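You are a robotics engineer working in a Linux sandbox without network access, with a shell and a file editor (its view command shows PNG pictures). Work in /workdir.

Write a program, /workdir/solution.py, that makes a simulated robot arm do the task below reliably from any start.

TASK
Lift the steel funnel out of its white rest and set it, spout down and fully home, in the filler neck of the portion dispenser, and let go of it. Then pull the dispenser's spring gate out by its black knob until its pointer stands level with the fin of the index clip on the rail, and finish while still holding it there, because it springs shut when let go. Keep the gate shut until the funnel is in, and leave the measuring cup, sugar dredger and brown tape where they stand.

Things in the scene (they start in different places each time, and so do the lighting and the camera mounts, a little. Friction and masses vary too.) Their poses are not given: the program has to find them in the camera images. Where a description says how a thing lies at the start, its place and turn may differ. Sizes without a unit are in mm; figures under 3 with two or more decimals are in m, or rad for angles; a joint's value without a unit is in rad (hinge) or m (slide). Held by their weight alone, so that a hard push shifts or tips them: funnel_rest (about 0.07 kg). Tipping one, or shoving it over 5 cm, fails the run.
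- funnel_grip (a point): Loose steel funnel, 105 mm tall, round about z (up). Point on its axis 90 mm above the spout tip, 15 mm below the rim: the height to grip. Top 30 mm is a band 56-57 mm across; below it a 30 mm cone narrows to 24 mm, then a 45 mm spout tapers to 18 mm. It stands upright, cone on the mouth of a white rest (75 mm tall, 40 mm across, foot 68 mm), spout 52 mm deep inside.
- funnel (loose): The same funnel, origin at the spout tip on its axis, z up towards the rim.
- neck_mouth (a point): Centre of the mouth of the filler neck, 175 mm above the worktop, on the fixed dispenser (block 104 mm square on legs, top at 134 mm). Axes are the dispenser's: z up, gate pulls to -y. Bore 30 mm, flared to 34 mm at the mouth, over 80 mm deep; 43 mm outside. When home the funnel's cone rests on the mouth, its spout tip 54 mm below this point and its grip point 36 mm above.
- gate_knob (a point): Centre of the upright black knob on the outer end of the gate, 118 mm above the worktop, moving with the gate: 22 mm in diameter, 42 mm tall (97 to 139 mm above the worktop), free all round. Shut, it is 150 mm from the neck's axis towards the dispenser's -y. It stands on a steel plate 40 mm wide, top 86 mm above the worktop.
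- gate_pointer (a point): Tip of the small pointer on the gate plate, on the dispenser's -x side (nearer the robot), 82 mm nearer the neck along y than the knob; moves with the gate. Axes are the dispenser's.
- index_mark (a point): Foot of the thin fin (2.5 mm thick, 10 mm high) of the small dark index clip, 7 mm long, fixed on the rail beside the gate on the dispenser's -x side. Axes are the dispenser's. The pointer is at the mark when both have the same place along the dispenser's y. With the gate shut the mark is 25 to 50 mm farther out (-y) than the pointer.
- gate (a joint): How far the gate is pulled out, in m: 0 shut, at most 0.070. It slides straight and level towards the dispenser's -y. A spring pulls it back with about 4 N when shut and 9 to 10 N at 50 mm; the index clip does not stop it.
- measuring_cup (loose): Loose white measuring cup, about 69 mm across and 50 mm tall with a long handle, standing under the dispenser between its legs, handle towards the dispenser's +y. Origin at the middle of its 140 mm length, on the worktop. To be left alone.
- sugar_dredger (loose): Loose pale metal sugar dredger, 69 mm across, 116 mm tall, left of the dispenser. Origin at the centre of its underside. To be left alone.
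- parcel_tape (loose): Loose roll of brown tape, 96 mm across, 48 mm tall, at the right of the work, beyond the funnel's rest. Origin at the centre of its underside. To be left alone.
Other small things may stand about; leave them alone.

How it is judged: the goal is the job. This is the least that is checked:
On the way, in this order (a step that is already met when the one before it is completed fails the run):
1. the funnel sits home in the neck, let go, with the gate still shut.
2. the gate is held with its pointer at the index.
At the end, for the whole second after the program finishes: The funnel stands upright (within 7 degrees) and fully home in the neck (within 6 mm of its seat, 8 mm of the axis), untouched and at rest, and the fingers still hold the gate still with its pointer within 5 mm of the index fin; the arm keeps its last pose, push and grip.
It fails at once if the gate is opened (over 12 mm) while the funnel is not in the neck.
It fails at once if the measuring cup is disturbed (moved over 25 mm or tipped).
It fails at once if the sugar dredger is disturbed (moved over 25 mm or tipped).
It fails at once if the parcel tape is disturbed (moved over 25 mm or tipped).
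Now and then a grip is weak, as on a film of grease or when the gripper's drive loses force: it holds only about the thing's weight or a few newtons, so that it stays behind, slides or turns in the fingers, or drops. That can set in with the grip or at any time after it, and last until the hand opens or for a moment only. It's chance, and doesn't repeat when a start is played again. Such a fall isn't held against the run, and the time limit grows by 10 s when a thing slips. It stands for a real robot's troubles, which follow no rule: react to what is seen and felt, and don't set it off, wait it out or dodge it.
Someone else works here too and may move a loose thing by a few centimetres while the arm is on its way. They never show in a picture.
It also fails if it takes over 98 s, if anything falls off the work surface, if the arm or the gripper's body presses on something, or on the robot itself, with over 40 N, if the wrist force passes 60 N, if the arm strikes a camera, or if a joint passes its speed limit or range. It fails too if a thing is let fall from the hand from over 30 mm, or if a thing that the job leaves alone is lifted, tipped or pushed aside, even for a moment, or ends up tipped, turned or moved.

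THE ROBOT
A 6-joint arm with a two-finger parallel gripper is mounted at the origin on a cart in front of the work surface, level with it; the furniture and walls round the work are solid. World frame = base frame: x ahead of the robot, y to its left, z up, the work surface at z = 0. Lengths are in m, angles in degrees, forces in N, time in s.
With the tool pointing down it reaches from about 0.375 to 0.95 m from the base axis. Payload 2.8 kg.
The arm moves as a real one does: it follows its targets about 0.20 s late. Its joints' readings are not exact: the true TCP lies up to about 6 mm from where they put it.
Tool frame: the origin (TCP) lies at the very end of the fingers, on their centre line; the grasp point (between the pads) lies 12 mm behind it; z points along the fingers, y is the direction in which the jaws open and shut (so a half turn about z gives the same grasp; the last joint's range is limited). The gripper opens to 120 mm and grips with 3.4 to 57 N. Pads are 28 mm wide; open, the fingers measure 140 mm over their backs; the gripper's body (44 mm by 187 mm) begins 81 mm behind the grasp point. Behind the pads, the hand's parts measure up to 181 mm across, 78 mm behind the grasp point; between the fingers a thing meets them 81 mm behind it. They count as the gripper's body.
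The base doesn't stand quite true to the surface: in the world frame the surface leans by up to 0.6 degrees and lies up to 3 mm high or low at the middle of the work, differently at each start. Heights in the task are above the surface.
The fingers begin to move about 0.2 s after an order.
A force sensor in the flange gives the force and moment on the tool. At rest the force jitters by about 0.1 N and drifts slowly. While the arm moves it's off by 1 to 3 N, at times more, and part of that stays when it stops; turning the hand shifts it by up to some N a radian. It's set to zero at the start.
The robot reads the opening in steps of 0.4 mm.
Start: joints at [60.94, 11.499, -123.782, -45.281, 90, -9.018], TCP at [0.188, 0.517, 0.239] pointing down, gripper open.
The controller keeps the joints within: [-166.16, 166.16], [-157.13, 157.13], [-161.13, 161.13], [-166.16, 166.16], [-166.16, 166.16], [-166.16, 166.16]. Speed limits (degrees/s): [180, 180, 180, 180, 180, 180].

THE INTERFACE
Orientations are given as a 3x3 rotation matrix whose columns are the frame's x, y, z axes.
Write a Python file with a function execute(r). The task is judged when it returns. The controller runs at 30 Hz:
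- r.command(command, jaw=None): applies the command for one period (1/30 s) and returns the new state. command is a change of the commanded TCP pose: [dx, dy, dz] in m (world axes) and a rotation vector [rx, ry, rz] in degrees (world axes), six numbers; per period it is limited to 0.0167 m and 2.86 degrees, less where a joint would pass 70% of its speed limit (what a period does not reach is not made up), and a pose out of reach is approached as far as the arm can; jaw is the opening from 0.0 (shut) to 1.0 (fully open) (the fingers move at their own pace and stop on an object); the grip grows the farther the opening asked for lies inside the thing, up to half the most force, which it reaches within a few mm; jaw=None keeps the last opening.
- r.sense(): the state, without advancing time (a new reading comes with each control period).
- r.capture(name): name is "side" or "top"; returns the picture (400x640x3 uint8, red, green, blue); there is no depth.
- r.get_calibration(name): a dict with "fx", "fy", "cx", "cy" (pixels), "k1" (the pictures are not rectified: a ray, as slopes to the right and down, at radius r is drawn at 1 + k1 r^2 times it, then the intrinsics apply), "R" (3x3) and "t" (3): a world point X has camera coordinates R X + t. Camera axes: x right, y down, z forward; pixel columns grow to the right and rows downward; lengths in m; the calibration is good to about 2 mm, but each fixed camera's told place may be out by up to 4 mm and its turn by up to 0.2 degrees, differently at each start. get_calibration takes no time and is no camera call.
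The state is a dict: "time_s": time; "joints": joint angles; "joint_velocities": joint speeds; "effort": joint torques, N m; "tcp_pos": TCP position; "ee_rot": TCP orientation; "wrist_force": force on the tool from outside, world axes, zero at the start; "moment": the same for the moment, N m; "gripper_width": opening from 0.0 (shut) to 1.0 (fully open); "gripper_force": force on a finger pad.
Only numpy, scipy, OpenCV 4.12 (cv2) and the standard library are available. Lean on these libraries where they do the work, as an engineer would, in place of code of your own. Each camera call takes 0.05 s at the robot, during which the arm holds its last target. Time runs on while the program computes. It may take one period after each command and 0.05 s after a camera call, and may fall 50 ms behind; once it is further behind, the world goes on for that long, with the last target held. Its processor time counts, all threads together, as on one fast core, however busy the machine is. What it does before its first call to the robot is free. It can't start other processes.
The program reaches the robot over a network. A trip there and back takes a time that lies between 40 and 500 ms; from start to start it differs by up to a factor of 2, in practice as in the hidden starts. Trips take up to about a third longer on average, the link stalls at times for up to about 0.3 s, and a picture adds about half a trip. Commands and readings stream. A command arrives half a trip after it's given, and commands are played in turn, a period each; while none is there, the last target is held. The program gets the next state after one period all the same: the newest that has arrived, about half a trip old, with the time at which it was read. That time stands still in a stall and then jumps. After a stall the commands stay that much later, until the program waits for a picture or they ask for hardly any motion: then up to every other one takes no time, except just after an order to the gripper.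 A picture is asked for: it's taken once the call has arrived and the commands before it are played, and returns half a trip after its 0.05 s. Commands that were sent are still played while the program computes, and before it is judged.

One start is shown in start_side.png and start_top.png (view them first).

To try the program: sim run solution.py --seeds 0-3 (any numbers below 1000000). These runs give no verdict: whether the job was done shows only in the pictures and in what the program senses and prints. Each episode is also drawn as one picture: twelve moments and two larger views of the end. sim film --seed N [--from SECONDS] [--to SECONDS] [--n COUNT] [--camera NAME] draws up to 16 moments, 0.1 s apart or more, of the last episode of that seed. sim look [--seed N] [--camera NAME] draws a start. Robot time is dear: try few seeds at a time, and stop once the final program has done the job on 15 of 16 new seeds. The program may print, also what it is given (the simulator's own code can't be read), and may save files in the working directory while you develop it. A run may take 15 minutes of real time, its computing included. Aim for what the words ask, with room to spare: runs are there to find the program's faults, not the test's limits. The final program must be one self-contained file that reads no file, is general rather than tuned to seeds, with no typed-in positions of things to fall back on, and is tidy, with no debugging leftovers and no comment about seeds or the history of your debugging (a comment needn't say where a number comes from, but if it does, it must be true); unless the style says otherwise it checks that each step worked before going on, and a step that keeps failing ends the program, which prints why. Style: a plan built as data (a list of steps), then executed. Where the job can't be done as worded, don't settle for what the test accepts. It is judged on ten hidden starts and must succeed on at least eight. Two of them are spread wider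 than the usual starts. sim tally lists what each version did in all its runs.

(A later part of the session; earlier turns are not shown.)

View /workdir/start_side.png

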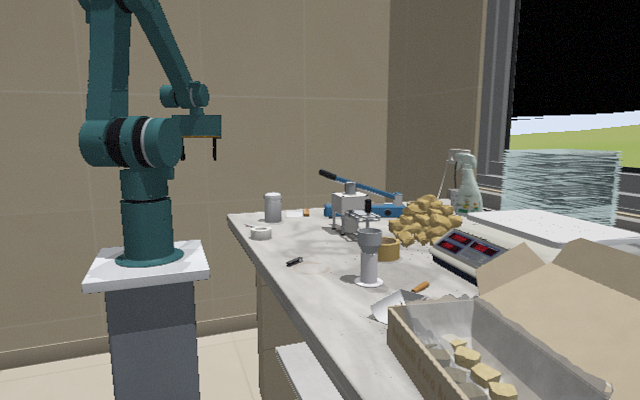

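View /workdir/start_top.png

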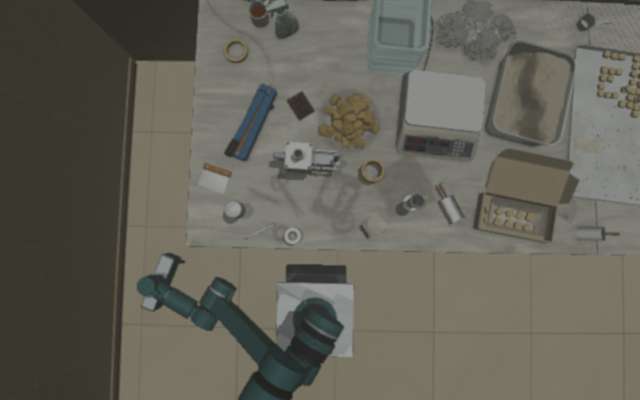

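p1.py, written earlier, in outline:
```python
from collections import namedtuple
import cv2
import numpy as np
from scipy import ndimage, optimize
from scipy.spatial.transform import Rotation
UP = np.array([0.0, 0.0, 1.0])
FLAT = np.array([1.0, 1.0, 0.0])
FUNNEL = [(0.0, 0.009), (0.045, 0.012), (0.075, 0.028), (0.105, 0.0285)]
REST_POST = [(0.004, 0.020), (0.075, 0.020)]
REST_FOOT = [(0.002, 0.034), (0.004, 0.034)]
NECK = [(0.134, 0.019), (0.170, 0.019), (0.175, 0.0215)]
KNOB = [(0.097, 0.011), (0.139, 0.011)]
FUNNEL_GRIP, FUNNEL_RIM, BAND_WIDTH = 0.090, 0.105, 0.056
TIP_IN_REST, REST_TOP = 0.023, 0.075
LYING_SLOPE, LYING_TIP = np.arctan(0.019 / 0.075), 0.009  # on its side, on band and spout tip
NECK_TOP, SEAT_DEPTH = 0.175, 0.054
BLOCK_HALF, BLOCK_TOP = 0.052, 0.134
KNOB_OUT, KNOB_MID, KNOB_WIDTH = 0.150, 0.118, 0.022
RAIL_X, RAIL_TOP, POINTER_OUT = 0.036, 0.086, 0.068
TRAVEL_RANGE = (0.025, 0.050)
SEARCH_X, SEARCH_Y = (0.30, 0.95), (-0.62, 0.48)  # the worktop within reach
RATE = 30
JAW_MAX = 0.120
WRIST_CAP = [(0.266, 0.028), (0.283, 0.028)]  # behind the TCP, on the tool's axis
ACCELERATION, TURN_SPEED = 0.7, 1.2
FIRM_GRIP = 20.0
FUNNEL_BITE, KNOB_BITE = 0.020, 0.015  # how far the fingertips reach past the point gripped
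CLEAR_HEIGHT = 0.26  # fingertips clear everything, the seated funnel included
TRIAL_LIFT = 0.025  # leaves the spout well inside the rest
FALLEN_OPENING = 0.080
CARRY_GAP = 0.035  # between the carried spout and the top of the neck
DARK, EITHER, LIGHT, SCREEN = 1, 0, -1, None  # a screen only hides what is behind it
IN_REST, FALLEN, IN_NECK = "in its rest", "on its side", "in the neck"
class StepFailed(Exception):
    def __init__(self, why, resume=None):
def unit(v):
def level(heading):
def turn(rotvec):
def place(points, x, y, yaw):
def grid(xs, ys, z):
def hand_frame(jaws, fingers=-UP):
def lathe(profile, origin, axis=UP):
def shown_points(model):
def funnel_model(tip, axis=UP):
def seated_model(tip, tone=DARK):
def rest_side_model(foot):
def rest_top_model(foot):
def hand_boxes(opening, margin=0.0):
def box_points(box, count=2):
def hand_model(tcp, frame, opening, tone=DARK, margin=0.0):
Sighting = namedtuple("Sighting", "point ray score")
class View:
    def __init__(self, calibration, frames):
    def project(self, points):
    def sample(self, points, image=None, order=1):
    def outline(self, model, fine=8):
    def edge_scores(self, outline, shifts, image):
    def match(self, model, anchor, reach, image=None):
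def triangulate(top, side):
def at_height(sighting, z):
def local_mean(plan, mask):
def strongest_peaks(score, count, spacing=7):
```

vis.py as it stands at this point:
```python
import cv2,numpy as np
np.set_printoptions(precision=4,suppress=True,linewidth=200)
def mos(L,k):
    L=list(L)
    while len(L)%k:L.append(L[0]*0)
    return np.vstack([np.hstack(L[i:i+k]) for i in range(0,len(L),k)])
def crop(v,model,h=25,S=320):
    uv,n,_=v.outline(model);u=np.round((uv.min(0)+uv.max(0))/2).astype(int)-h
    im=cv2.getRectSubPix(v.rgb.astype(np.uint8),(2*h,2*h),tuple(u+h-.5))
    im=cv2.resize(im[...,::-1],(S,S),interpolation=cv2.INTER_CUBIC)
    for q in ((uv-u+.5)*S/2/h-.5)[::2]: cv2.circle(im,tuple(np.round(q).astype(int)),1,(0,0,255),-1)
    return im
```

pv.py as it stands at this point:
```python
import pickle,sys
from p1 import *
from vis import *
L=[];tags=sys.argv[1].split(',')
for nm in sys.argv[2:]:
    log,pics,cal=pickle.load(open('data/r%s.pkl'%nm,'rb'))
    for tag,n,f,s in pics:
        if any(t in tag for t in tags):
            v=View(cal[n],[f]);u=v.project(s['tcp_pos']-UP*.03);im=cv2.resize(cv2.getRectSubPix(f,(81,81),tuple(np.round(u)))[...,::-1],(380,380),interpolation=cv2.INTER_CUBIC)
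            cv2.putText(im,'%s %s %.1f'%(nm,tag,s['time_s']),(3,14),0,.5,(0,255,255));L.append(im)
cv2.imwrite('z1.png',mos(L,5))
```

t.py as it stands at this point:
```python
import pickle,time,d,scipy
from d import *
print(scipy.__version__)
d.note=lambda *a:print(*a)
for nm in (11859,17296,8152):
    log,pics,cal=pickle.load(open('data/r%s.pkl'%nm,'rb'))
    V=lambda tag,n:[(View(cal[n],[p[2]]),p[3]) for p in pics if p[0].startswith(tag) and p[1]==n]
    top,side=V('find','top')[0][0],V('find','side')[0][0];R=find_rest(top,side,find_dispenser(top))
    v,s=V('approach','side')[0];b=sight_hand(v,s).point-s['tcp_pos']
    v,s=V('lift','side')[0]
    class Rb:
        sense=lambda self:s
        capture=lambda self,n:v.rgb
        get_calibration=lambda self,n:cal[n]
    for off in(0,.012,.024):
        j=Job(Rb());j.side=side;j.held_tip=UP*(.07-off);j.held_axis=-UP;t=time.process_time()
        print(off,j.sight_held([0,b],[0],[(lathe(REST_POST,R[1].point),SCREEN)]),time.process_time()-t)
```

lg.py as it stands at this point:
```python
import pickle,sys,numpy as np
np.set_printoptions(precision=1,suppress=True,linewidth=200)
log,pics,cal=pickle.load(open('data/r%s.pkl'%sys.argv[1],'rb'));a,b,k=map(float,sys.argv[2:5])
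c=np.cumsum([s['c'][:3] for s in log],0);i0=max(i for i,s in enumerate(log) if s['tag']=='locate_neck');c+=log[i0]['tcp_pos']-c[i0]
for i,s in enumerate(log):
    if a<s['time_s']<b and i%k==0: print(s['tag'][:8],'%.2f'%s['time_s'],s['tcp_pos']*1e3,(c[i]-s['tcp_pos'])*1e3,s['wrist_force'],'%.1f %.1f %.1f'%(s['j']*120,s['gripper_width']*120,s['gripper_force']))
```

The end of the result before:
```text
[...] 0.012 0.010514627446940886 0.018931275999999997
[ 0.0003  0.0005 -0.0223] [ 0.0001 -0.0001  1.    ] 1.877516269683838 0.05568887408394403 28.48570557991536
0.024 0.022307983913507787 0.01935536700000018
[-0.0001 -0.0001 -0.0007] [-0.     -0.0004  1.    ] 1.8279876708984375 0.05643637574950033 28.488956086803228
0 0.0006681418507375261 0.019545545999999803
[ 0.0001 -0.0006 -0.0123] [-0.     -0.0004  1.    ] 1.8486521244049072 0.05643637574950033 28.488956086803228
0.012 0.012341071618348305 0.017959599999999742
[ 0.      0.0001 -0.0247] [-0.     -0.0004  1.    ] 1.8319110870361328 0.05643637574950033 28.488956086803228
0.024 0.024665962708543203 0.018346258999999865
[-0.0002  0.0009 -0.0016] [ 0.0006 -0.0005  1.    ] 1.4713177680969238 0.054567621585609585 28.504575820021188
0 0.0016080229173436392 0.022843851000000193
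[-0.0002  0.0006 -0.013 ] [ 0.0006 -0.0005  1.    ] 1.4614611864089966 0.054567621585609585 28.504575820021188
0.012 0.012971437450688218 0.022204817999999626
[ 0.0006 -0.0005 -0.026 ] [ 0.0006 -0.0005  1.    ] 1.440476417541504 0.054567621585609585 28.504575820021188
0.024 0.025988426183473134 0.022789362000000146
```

```bash
cd /workdir; sim run d.py --seeds 0-5
```

```text
seed 0: ran (55.1 s, 0.76 s of it while the program computed)
  peaks (forces smoothed over 0.04 s; joint_speed as a share of its limit): {'wrist_N': 21.12, 'joint_speed': 0.5}
  printed:
    data/r11859.pkl
    3.7 survey_dispenser [ 0.5153  0.0883 -0.296 ] 0.0281 [-0.0029  0.0009 -0.0008] 1.6368
    5.0 find_funnel [ 0.446  -0.3225  0.0005] 1.3484 1.4619 1.6627
    9.3 camera_bias [0.0049 0.0019 0.0006] [ 0.0017 -0.0006  0.0029]
    9.3 locate_neck [0.5097 0.0868 0.1717] [-0.0007  0.0004  0.0383]
    13.6 camera_bias [ 0.0044 -0.0019  0.0006] [ 0.0034 -0.0013  0.0023]
    13.6 confirm_unmoved [0. 0. 0.] 1.5033 1.4619
    16.2 confirm_unmoved [0. 0. 0.] 1.514 1.4619
    19.7 sight_held [-0.0002  0.0002  0.0006] [ 0.0019 -0.0022  1.    ] 1.7441 0.0557 28.4859
    24.3 sight_held [-0.002   0.0007  0.0009] [ 0.0001 -0.0002  1.    ] 1.0673 0.0557 28.4852
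    31.8 seat_funnel False 0.008 [ 0.1619  0.1249 -0.1289]
    34.2 seat_funnel True 0.0028 [-8.6664 -2.5491  8.2965]
    36.9 funnel_is_home [ 0.003  -0.0007  0.0037] 0.981
    37.5 reach_round_knob [ 0.0011 -0.0003  0.0007] 2.3459
    48.6 feel_shut_stop 0.0048 4.9221 -0.0
    51.9 check_hold 0.0003 8.033 [-5.3655 10.0348 17.5243] 0.0213
    Done: the funnel is home and the gate is held 28.1 mm out.
seed 1: ran (52.72 s, 1.02 s of it while the program computed)
  peaks (forces smoothed over 0.04 s; joint_speed as a share of its limit): {'wrist_N': 13.67, 'joint_speed': 0.51}
  printed:
    data/r4376.pkl
    3.4 survey_dispenser [0.6435 0.0691 0.3637] 0.0381 [ 0.0088 -0.0046 -0.0048] 1.5238
    4.4 find_funnel [ 0.4895 -0.22   -0.0001] 1.0538 1.2044 1.1303
    8.8 camera_bias [0.0004 0.0064 0.0004] [ 0.0051 -0.0022  0.0033]
    8.8 locate_neck [0.6454 0.0624 0.1675] [ 0.0023 -0.0002  0.0339]
    12.7 camera_bias [ 0.0001  0.0039 -0.0006] [ 0.0066 -0.0024  0.0029]
    12.7 confirm_unmoved [ 0.0004 -0.0001  0.0003] 1.3292 1.2044
    15.0 confirm_unmoved [ 0.0003 -0.0001 -0.    ] 1.3243 1.2044
    18.3 sight_held [ 0.0002 -0.0003 -0.0007] [ 0.0027 -0.0015  1.    ] 1.4005 0.0561 28.4967
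    22.4 sight_held [-0.0019  0.0009  0.0013] [-0.     -0.0004  1.    ] 1.614 0.0561 28.4965
    29.3 seat_funnel False 0.008 [-0.0227  0.0579 -0.0233]
    31.5 seat_funnel True 0.0032 [-7.1182 -2.3667  7.6235]
    32.1 seat_funnel True 0.0022 [-7.5058 -2.8222  8.2332]
    34.6 funnel_is_home [ 0.0008 -0.0003  0.0004] 1.2315
    35.0 reach_round_knob [-0.001   0.0007  0.0008] 2.3584
    46.4 feel_shut_stop 0.0025 3.8537 -0.0
    49.9 check_hold 0.0003 7.7628 [-6.9277  5.6693  8.4234] 0.0213
    Done: the funnel is home and the gate is held 38.1 mm out.
seed 2: ran (49.21 s, 0.75 s of it while the program computed)
  peaks (forces smoothed over 0.04 s; joint_speed as a share of its limit): {'wrist_N': 14.05, 'joint_speed': 0.54}
  printed:
    data/r17296.pkl
    2.6 survey_dispenser [ 0.5057  0.1    -0.2458] 0.0342 [-0.0057  0.002   0.001 ] 1.4725
    3.5 find_funnel [ 0.5223 -0.221   0.0004] 1.2168 1.3842 1.3257
    7.2 camera_bias [0.0046 0.0025 0.0007] [-0.001   0.0005  0.0084]
    7.2 locate_neck [0.5    0.0984 0.168 ] [-0.0011  0.0009  0.0347]
    10.7 camera_bias [0.005  0.0035 0.0001] [0.0013 0.0002 0.0074]
    10.7 confirm_unmoved [-0.0003  0.0001  0.    ] 1.3981 1.3842
    13.1 confirm_unmoved [-0.0003  0.0002  0.0003] 1.4025 1.3842
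    16.1 sight_held [ 0.0009 -0.0005 -0.0003] [ 0.0026 -0.002   1.    ] 1.8389 0.0564 28.4888
    20.1 sight_held [ 0.0011 -0.0005  0.0008] [-0.0002 -0.0003  1.    ] 1.3388 0.0564 28.489
    26.7 seat_funnel False 0.008 [-1.2143 -2.521   0.6733]
    27.3 seat_funnel True 0.008 [-1.638  -3.3621  1.602 ]
    29.3 seat_funnel True 0.0046 [-7.5307 -2.0461  7.4181]
    29.9 seat_funnel True 0.0031 [-7.6828 -1.7668  8.2417]
    30.6 seat_funnel True 0.0029 [-3.7333 -0.5218  7.8953]
    33.0 funnel_is_home [-0.0006  0.0006  0.0038] 1.2642
    33.3 reach_round_knob [ 0.0019 -0.0006  0.0003] 2.5042
    43.2 feel_shut_stop 0.0033 3.9101 0.0
    46.6 check_hold 0.0002 7.9049 [-1.5554  8.54    9.8091] 0.0213
    Done: the funnel is home and the gate is held 34.2 mm out.
seed 3: ran (51.78 s, 0.93 s of it while the program computed)
  peaks (forces smoothed over 0.04 s; joint_speed as a share of its limit): {'wrist_N': 12.95, 'joint_speed': 0.5}
  printed:
    data/r8152.pkl
    3.2 survey_dispenser [0.5377 0.0357 0.1064] 0.0395 [-0.0008 -0.0004 -0.0058] 1.7583
    4.3 find_funnel [ 0.5135 -0.2135  0.0003] 1.4817 1.3026 1.2753
    8.6 camera_bias [ 0.0026 -0.002   0.0003] [ 0.0034 -0.0013  0.0009]
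    8.6 locate_neck [0.5342 0.0384 0.168 ] [-0.0009  0.0007  0.0343]
    12.1 camera_bias [ 0.0027 -0.0052  0.001 ] [ 0.004  -0.0017  0.0012]
    12.1 confirm_unmoved [-0.0006  0.0003 -0.    ] 1.2661 1.3026
    14.6 confirm_unmoved [-0.0003  0.0001 -0.    ] 1.2758 1.3026
    17.9 sight_held [ 0.      0.0002 -0.0043] [ 0.0026 -0.0015  1.    ] 1.6192 0.0549 28.51
    21.7 sight_held [-0.0031  0.0012 -0.0047] [ 0.0002 -0.0007  1.    ] 1.0988 0.0549 28.51
    28.3 seat_funnel False 0.008 [ 0.1927 -0.6559  0.1069]
    31.1 seat_funnel False -0.001 [-0.0928 -0.3933  1.0364]
    33.6 funnel_is_home [0.     0.0001 0.0012] 1.0249
    34.0 reach_round_knob [ 0.0004 -0.      0.0008] 2.2001
    45.2 feel_shut_stop 0.0047 5.3548 -0.0
    48.9 check_hold 0.0005 9.5063 [1.8689 9.76   1.2998] 0.0213
    Done: the funnel is home and the gate is held 39.5 mm out.
seed 4: ran (49.28 s, 0.85 s of it while the program computed)
  peaks (forces smoothed over 0.04 s; joint_speed as a share of its limit): {'wrist_N': 45.21, 'joint_speed': 0.47}
  printed:
    data/r7778.pkl
    2.8 survey_dispenser [ 0.6835  0.1206 -0.2488] 0.0407 [ 0.0037 -0.0016  0.0006] 1.6384
    3.6 find_funnel [ 0.5753 -0.2719  0.0005] 1.3017 1.1371 1.0148
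    8.0 camera_bias [-0.0007  0.0023  0.    ] [0.0003 0.     0.0053]
    8.0 locate_neck [0.6864 0.1179 0.1704] [ 0.0022 -0.0003  0.0364]
    11.7 camera_bias [-0.0028 -0.0011 -0.0002] [ 0.0029 -0.0011  0.004 ]
    11.7 confirm_unmoved [-0.0001 -0.0003 -0.0013] 1.1865 1.1371
    14.0 confirm_unmoved [-0.0001 -0.0003 -0.0013] 1.2098 1.1371
    17.0 sight_held [-0.0014 -0.0002 -0.0036] [ 0.001  -0.0008  1.    ] 1.8481 0.0568 28.489
    21.1 sight_held [-0.0034  0.0019 -0.0005] [ 0.0316 -0.0149  0.9994] 1.343 0.0568 28.4886
    27.6 seat_funnel False 0.008 [-0.4186 -0.687   0.037 ]
    30.4 seat_funnel True 0.0009 [-4.0034 -2.668   7.6328]
    32.7 funnel_is_home [ 0.0012 -0.0006  0.    ] 1.0748
    33.0 reach_round_knob [ 0.0015 -0.0007  0.0001] 2.2819
    43.2 feel_shut_stop 0.0039 5.0603 -0.0001
    46.8 check_hold 0.0004 9.1742 [-25.0189  15.8223  34.641 ] 0.0213
    Done: the funnel is home and the gate is held 40.7 mm out.
seed 5: ran (50.81 s, 0.79 s of it while the program computed)
  peaks (forces smoothed over 0.04 s; joint_speed as a share of its limit): {'wrist_N': 33.05, 'joint_speed': 0.42}
  printed:
    data/r8017.pkl
    2.9 survey_dispenser [ 0.5313  0.2296 -0.1114] 0.0409 [-0.0029  0.0013  0.0033] 1.877
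    3.8 find_funnel [ 0.475  -0.287  -0.0002] 1.3166 1.8639 1.6866
    7.5 camera_bias [0.0023 0.003  0.0008] [-0.0015  0.0006  0.0088]
    7.5 locate_neck [0.5289 0.2274 0.1699] [-0.      0.0007  0.0367]
    11.7 camera_bias [ 0.0012 -0.0012  0.0003] [0.0016 0.0002 0.0084]
    11.7 confirm_unmoved [0.     0.0001 0.0003] 1.8022 1.8639
    14.1 confirm_unmoved [-0.0003  0.0002  0.0003] 1.8602 1.8639
    17.3 sight_held [ 0.0002 -0.0004 -0.0012] [ 0.0023 -0.0018  1.    ] 2.2829 0.0561 28.4879
    21.8 sight_held [-0.001   0.0002  0.0009] [ 0.0002 -0.0004  1.    ] 1.5465 0.0561 28.4883
    28.5 seat_funnel False 0.008 [ 0.307  -0.0783 -0.2787]
    30.6 seat_funnel True 0.0032 [-5.1094 -4.0261  6.3866]
    31.2 seat_funnel True 0.0016 [-4.4921 -4.1775  5.8507]
    33.6 funnel_is_home [0.0001 0.0001 0.0014] 1.3387
    33.9 reach_round_knob [ 0.0016 -0.0006 -0.0005] 2.4793
    44.6 feel_shut_stop 0.0042 5.2605 -0.0
    48.1 check_hold 0.0002 9.8832 [-10.7482  11.1474  24.8703] 0.0213
    Done: the funnel is home and the gate is held 40.9 mm out.
seed 0 drawn, picture: /workdir/pics/film_20_0.png
seed 1 drawn, picture: /workdir/pics/film_20_1.png
seed 2 drawn, picture: /workdir/pics/film_20_2.png
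seed 3 drawn, picture: /workdir/pics/film_20_3.png
seed 4 drawn, picture: /workdir/pics/film_20_4.png
seed 5 drawn, picture: /workdir/pics/film_20_5.png
6 run
```

```bash
cd /workdir; cat > end.py <<'E'
import pickle,sys
from p1 import *
from vis import *
L=[]
for nm in sys.argv[1:]:
    log,pics,cal=pickle.load(open('data/r%s.pkl'%nm,'rb'))
    V=lambda tag,n:View(cal[n],[p[2] for p in pics if p[0].startswith(tag) and p[1]==n])
    t0=V('survey','top');P=find_dispenser(t0);tr=find_travel(t0,P)
    for v in (t0,V('capture','top')):
        im=v.sample(place(grid(.03-np.arange(300)/3e3,-.04-np.arange(400)/3e3,.087),*P),deblur(v.grey),order=3)
        im=cv2.cvtColor((im/np.percentile(im[150:230,80:],99)*230).clip(0,255).astype(np.uint8),8)
        x=int((tr+.028)*3e3);im[240:,x]=(0,0,255);im[240:,84]=(0,255,0);cv2.putText(im,nm,(3,14),0,.5,(0,255,255));L.append(im)
cv2.imwrite('z2.png',mos(L,4))
E
python3 end.py 11859 4376 17296 8152 7778 8017; python3 lg.py 7778 38 47 8; python3 pv.py enter,release 11859 4376 17296 8152 7778
```

View /workdir/z2.png

View /workdir/z1.png

View /workdir/pics/film_20_4.png

```text
grip_kno 38.18 [650.  -31.   98.2] [ 0.3 -0.   0.2] [ 1.   3.2 -0.1] 46.0 52.0 0.0
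grip_kno 38.45 [649.9 -31.   98.2] [ 0.3 -0.1  0.2] [ 0.9  2.7 -0.1] 46.0 51.6 0.0
grip_kno 38.72 [649.9 -31.   98.2] [ 0.3 -0.   0.2] [ 1.3  2.9 -0.4] 46.0 46.0 0.0
grip_kno 38.98 [649.9 -31.   98.2] [ 0.3 -0.1  0.2] [ 0.9  3.1 -0.4] 44.0 46.0 0.0
grip_kno 39.24 [649.9 -31.   98.2] [ 0.3 -0.   0.2] [ 1.1  3.4 -0.5] 36.0 46.0 0.0
grip_kno 39.51 [649.9 -31.   98.2] [ 0.3 -0.   0.2] [ 0.8  3.3 -0.5] 28.0 41.5 0.0
grip_kno 39.75 [650.  -31.   98.2] [ 0.3 -0.   0.2] [ 1.   3.3 -0.5] 20.0 34.4 0.0
grip_kno 40.05 [650.1 -30.   98.2] [ 0.1 -1.   0.2] [ 1.9  5.5 -0.4] 12.0 26.2 1.0
grip_kno 40.31 [650.3 -29.5  98.2] [-0.  -1.6  0.2] [ 3.6  6.5 -1.6] 10.0 21.3 28.5
feel_shu 40.57 [650.2 -29.5  98.2] [-0.5 -3.5  0.2] [ 3.6  6.4 -1.3] 10.0 21.3 28.5
feel_shu 40.85 [650.2 -29.6  98.2] [-0.5 -3.4  0.2] [ 3.2  7.1 -0.9] 10.0 21.3 28.5
feel_shu 41.11 [649.8 -31.6  98.2] [-0.1 -1.4  0.2] [-0.4  8.6  2.4] 10.0 21.3 28.5
feel_shu 41.38 [649.7 -31.8  98.2] [ 0.1 -1.   0.2] [-0.7  8.6  2.8] 10.0 21.3 28.5
feel_shu 41.64 [649.7 -31.8  98.2] [0.4 0.3 0.2] [-0.7  8.8  2.7] 10.0 21.3 28.5
feel_shu 41.92 [649.7 -31.8  98.2] [0.7 1.6 0.2] [-0.7  8.6  2.6] 10.0 21.3 28.5
feel_shu 42.18 [649.7 -31.8  98.2] [1.  2.9 0.2] [-0.5  8.7  2.4] 10.0 21.3 28.5
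feel_shu 42.45 [649.7 -31.8  98.2] [1.4 4.2 0.2] [-0.4  8.5  2.9] 10.0 21.3 28.5
feel_shu 42.72 [649.7 -31.8  98.2] [1.7 5.5 0.2] [0.  8.2 3.2] 10.0 21.3 28.5
feel_shu 42.98 [650.3 -29.5  98.2] [1.5 4.5 0.2] [3.  6.5 2.2] 10.0 21.3 28.5
feel_shu 43.24 [650.7 -28.1  98.2] [1.4 4.4 0.3] [-2.2  2.   4.5] 10.0 21.3 28.5
pull_gat 43.50 [650.7 -28.2  98.2] [-0.8 -4.   0.2] [-5.9 -0.9  6.8] 10.0 21.3 28.5
pull_gat 43.77 [650.7 -28.2  98.2] [ -3.4 -14.3   0.2] [-6.2 -1.4  6.5] 10.0 21.3 28.5
pull_gat 44.05 [650.1 -30.9  98.1] [ -5.4 -21.9   0.4] [-13.5  13.   16.6] 10.0 21.3 28.5
pull_gat 44.32 [648.2 -39.2  97.9] [ -6.  -23.7   0.5] [-23.6  16.1  33.6] 10.0 21.3 28.5
pull_gat 44.58 [645.7 -48.9  97.9] [ -3.7 -14.2   0.5] [-22.1  17.   34.7] 10.0 21.3 28.5
pull_gat 44.83 [644.3 -54.6  98. ] [-2.2 -8.6  0.5] [-22.4  17.2  33.7] 10.0 21.3 28.5
pull_gat 45.11 [644.1 -55.1  97.9] [-2.1 -8.1  0.5] [-23.   17.2  33.7] 10.0 21.3 28.5
pull_gat 45.39 [644.1 -55.1  97.9] [ -3.9 -15.2   0.5] [-23.2  17.3  33.5] 10.0 21.3 28.5
pull_gat 45.65 [643.6 -57.4  97.9] [ -4.7 -18.3   0.5] [-22.5  18.1  33.8] 10.0 21.3 28.5
pull_gat 45.92 [641.5 -65.5  98. ] [ -2.6 -10.1   0.5] [-23.4  18.4  35.4] 10.0 21.3 28.5
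pull_gat 46.18 [641.2 -67.1  98. ] [-2.3 -8.6  0.5] [-24.   18.8  34.1] 10.0 21.3 28.5
check_ho 46.42 [641.1 -67.1  98. ] [-2.3 -8.5  0.4] [-23.9  18.9  34.3] 10.0 21.3 28.5
check_ho 46.72 [641.1 -67.1  98. ] [-2.2 -8.5  0.5] [-24.   19.2  34.3] 10.0 21.3 28.5
```

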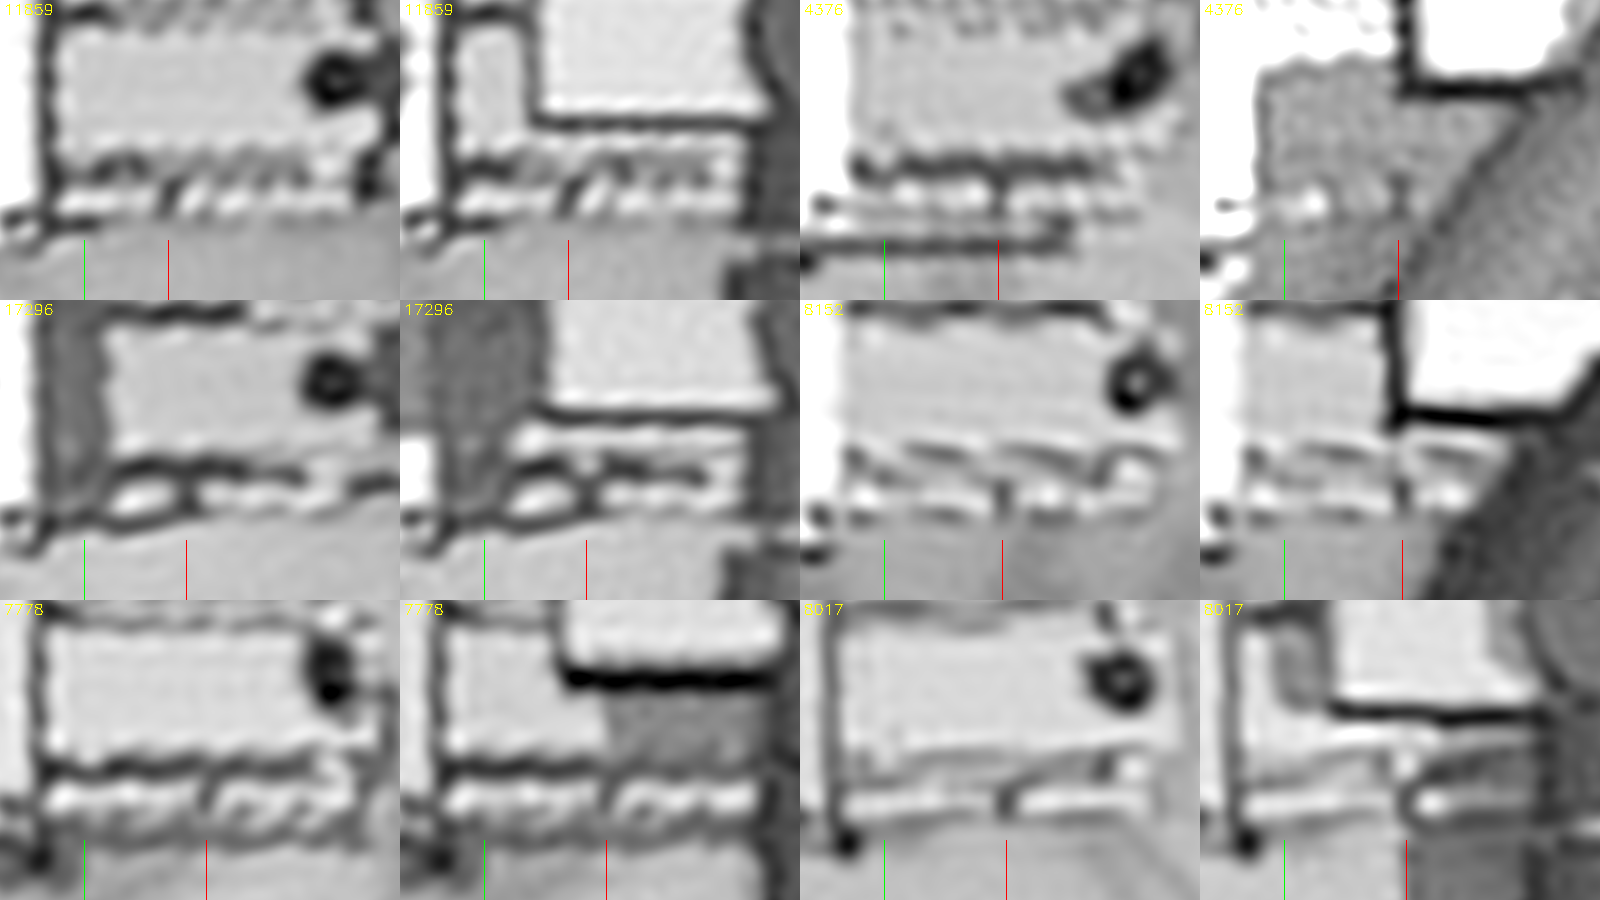

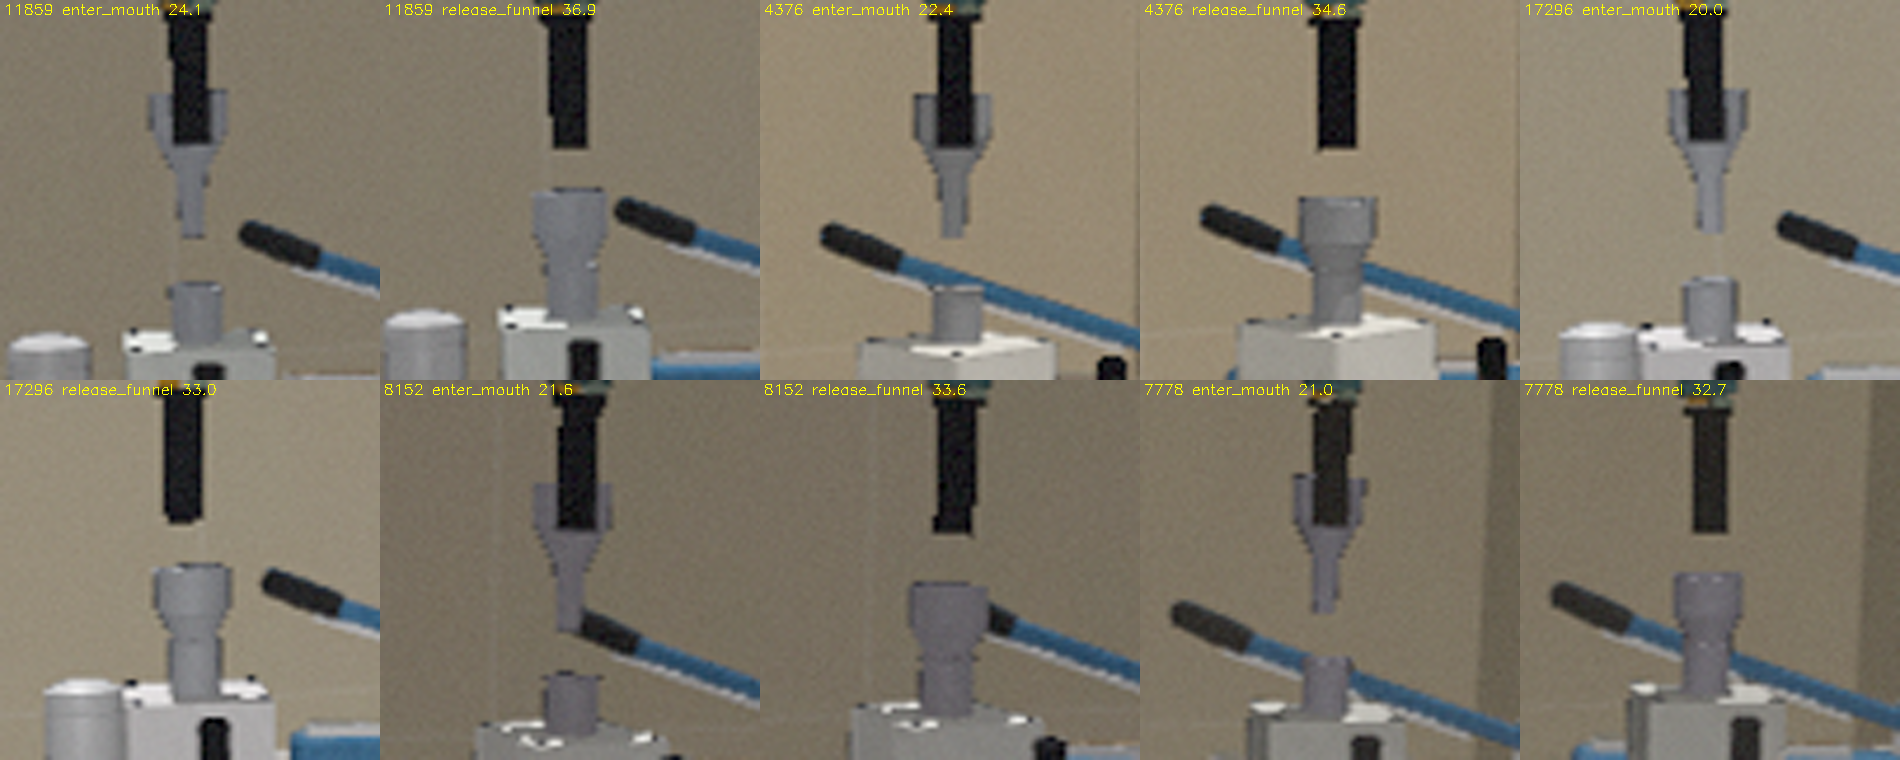

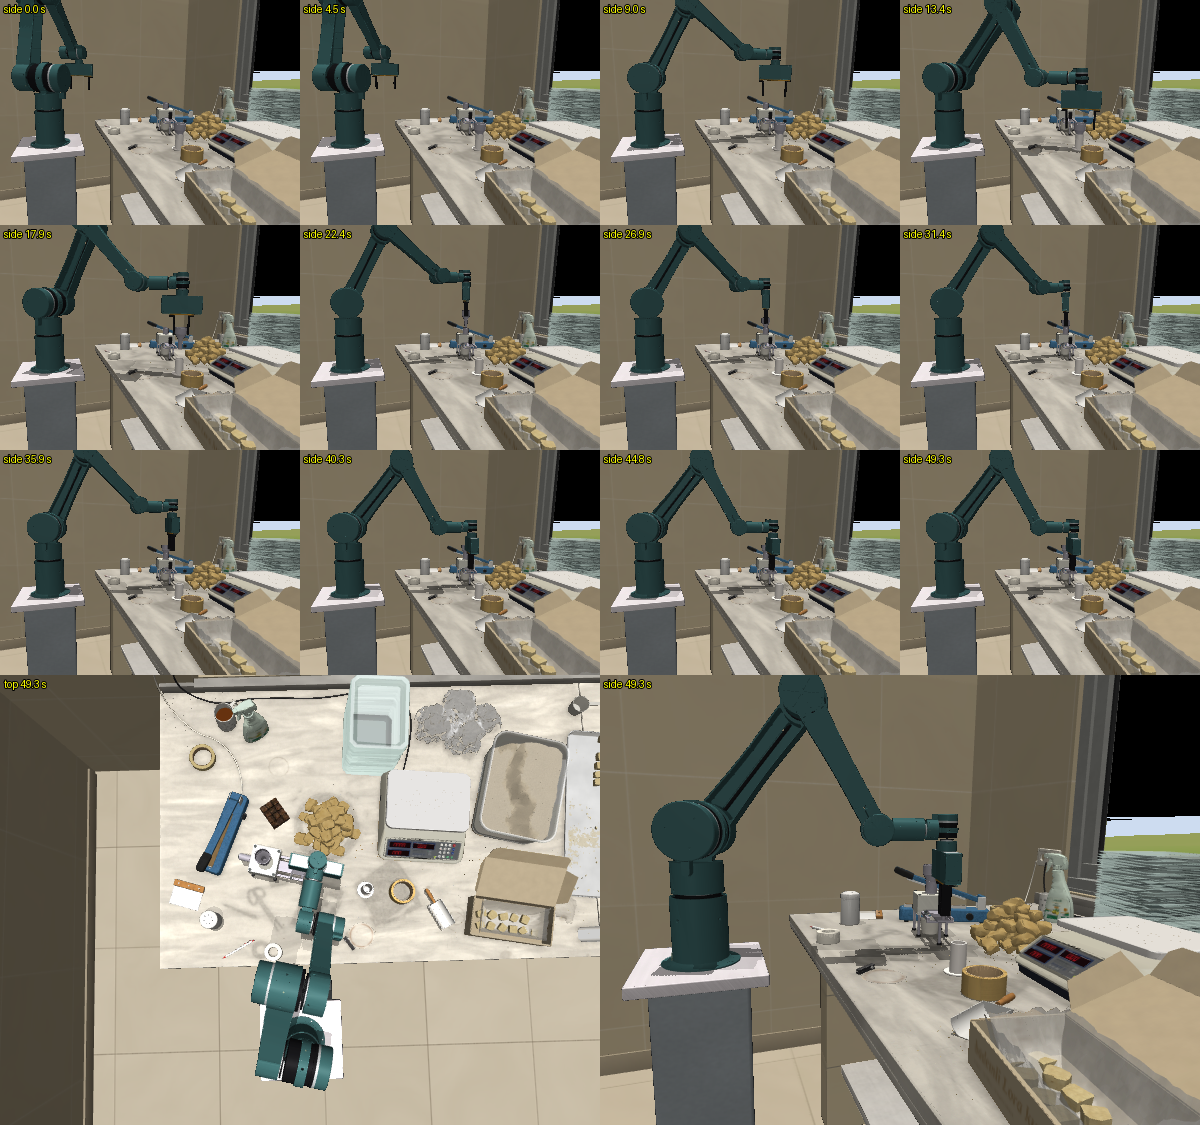

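```bash
cd /workdir; cat > t.py <<'E'
import pickle,time
from p1 import *
from vis import *
np.set_printoptions(precision=1)
R=[pickle.load(open('data/r%s.pkl'%nm,'rb')) for nm in (11859,4376,17296,8152,7778,8017)]
def f(v,s,prof,mode):
    r,g,b=np.moveaxis(v.rgb,-1,0);t=4*(r-(g+b)/2)
    return v.match([(lathe(prof,s['tcp_pos'],-s['ee_rot'][:,2]),DARK if mode!=1 else EITHER)],s['tcp_pos'],.018,[t,v.rgb,t/8][mode])
L=[]
for prof in ([(.266,.028),(.283,.028)],[(.281,.028),(.283,.028)],[(.281,.0265),(.283,.0265)],[(.281,.025),(.283,.025)]):
  for mode in(0,1,2):
    o=[];sc=[]
    for log,pics,cal in R:
        b=[]
        for tag in('locate','hover'):
            p=[p for p in pics if p[0].startswith(tag) and p[1]=='top'][0];v=View(cal['top'],[p[2]]);g=f(v,p[3],prof,mode);b.append(g.point-p[3]['tcp_pos']);sc.append(g.score)
            if mode==2 and prof[0][1]==.0265:L.append(crop(v,[(lathe(prof,g.point),0)],16))
        o.append((b[1]-b[0])[:2]*1e3)
    print(prof,mode,np.mean(o,0),np.std(o,0),np.mean(sc).round(2),min(sc))
cv2.imwrite('z1.png',mos(L,6))
for log,pics,cal in R:
    V=lambda tag,n:View(cal[n],[p[2] for p in pics if p[0].startswith(tag) and p[1]==n][:1])
    P=find_dispenser(V('survey','top'));foot=place([0,0,0],*P);lid=place(grid((-.052,.052),(-.052,.052),.134).reshape(-1,3),*P)
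    foot=V('survey','side').match([(lathe(NECK,foot),DARK),([lid],LIGHT)],foot,.016).point;tip=foot+UP*.121
    for t in('find','release'):
        g=V(t,'side').match([(lathe(NECK,foot),SCREEN)]+funnel_model(tip),tip,.010);print(t,(g.point-tip)*1e3,round(g.score,2),end='   ')
    print()
E
python3 t.py
```

View /workdir/z1.png

```text
[(0.266, 0.028), (0.283, 0.028)] 0 [-0.6 -2.7] [0.8 1.7] 1.81 1.6707453727722168
[(0.266, 0.028), (0.283, 0.028)] 1 [-0.4 -2.5] [3. 3.] 1.23 1.0727038383483887
[(0.266, 0.028), (0.283, 0.028)] 2 [-0.  -2.1] [1.5 1.3] 0.54 0.4709629416465759
[(0.281, 0.028), (0.283, 0.028)] 0 [ 0.  -1.1] [0.7 0.4] 1.92 1.782543659210205
[(0.281, 0.028), (0.283, 0.028)] 1 [-0.2 -1.7] [1.  1.8] 1.27 1.0702086687088013
[(0.281, 0.028), (0.283, 0.028)] 2 [ 0.1 -0.7] [0.9 0.5] 0.58 0.5111967325210571
[(0.281, 0.0265), (0.283, 0.0265)] 0 [ 0.1 -1.3] [0.6 0.7] 1.96 1.8391859531402588
[(0.281, 0.0265), (0.283, 0.0265)] 1 [-0. -3.] [0.6 1.1] 1.24 1.0758953094482422
[(0.281, 0.0265), (0.283, 0.0265)] 2 [-0.  -1.4] [0.7 0.7] 0.59 0.5299814343452454
[(0.281, 0.025), (0.283, 0.025)] 0 [-0.3 -1.8] [0.6 0.6] 1.84 1.7123279571533203
[(0.281, 0.025), (0.283, 0.025)] 1 [-0.2 -2.9] [1.1 0.7] 1.12 0.95925372838974
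[(0.281, 0.025), (0.283, 0.025)] 2 [-0.7 -3. ] [0.4 0.7] 0.54 0.4780024588108063
find [ 8.  -1.5 11.7] 0.78   release [ 1.9 -0.9 -1.8] 1.16   
find [-10.7   5.6   5.2] 0.57   release [ 0.4 -0.1  0.4] 1.29   
find [ 7.9 -3.  -4. ] 0.45   release [-0.5  0.  -1.3] 1.33   
find [ 3.5 -2.4 -8.9] 0.68   release [-0.8  0.5  1.6] 1.1   
find [ 9.3 -2.9 11. ] 0.51   release [ 0.8 -0.4  0. ] 1.05   
find [-7.8  3.6 13.3] 0.54   release [-0.7  0.5  2.8] 1.33
```

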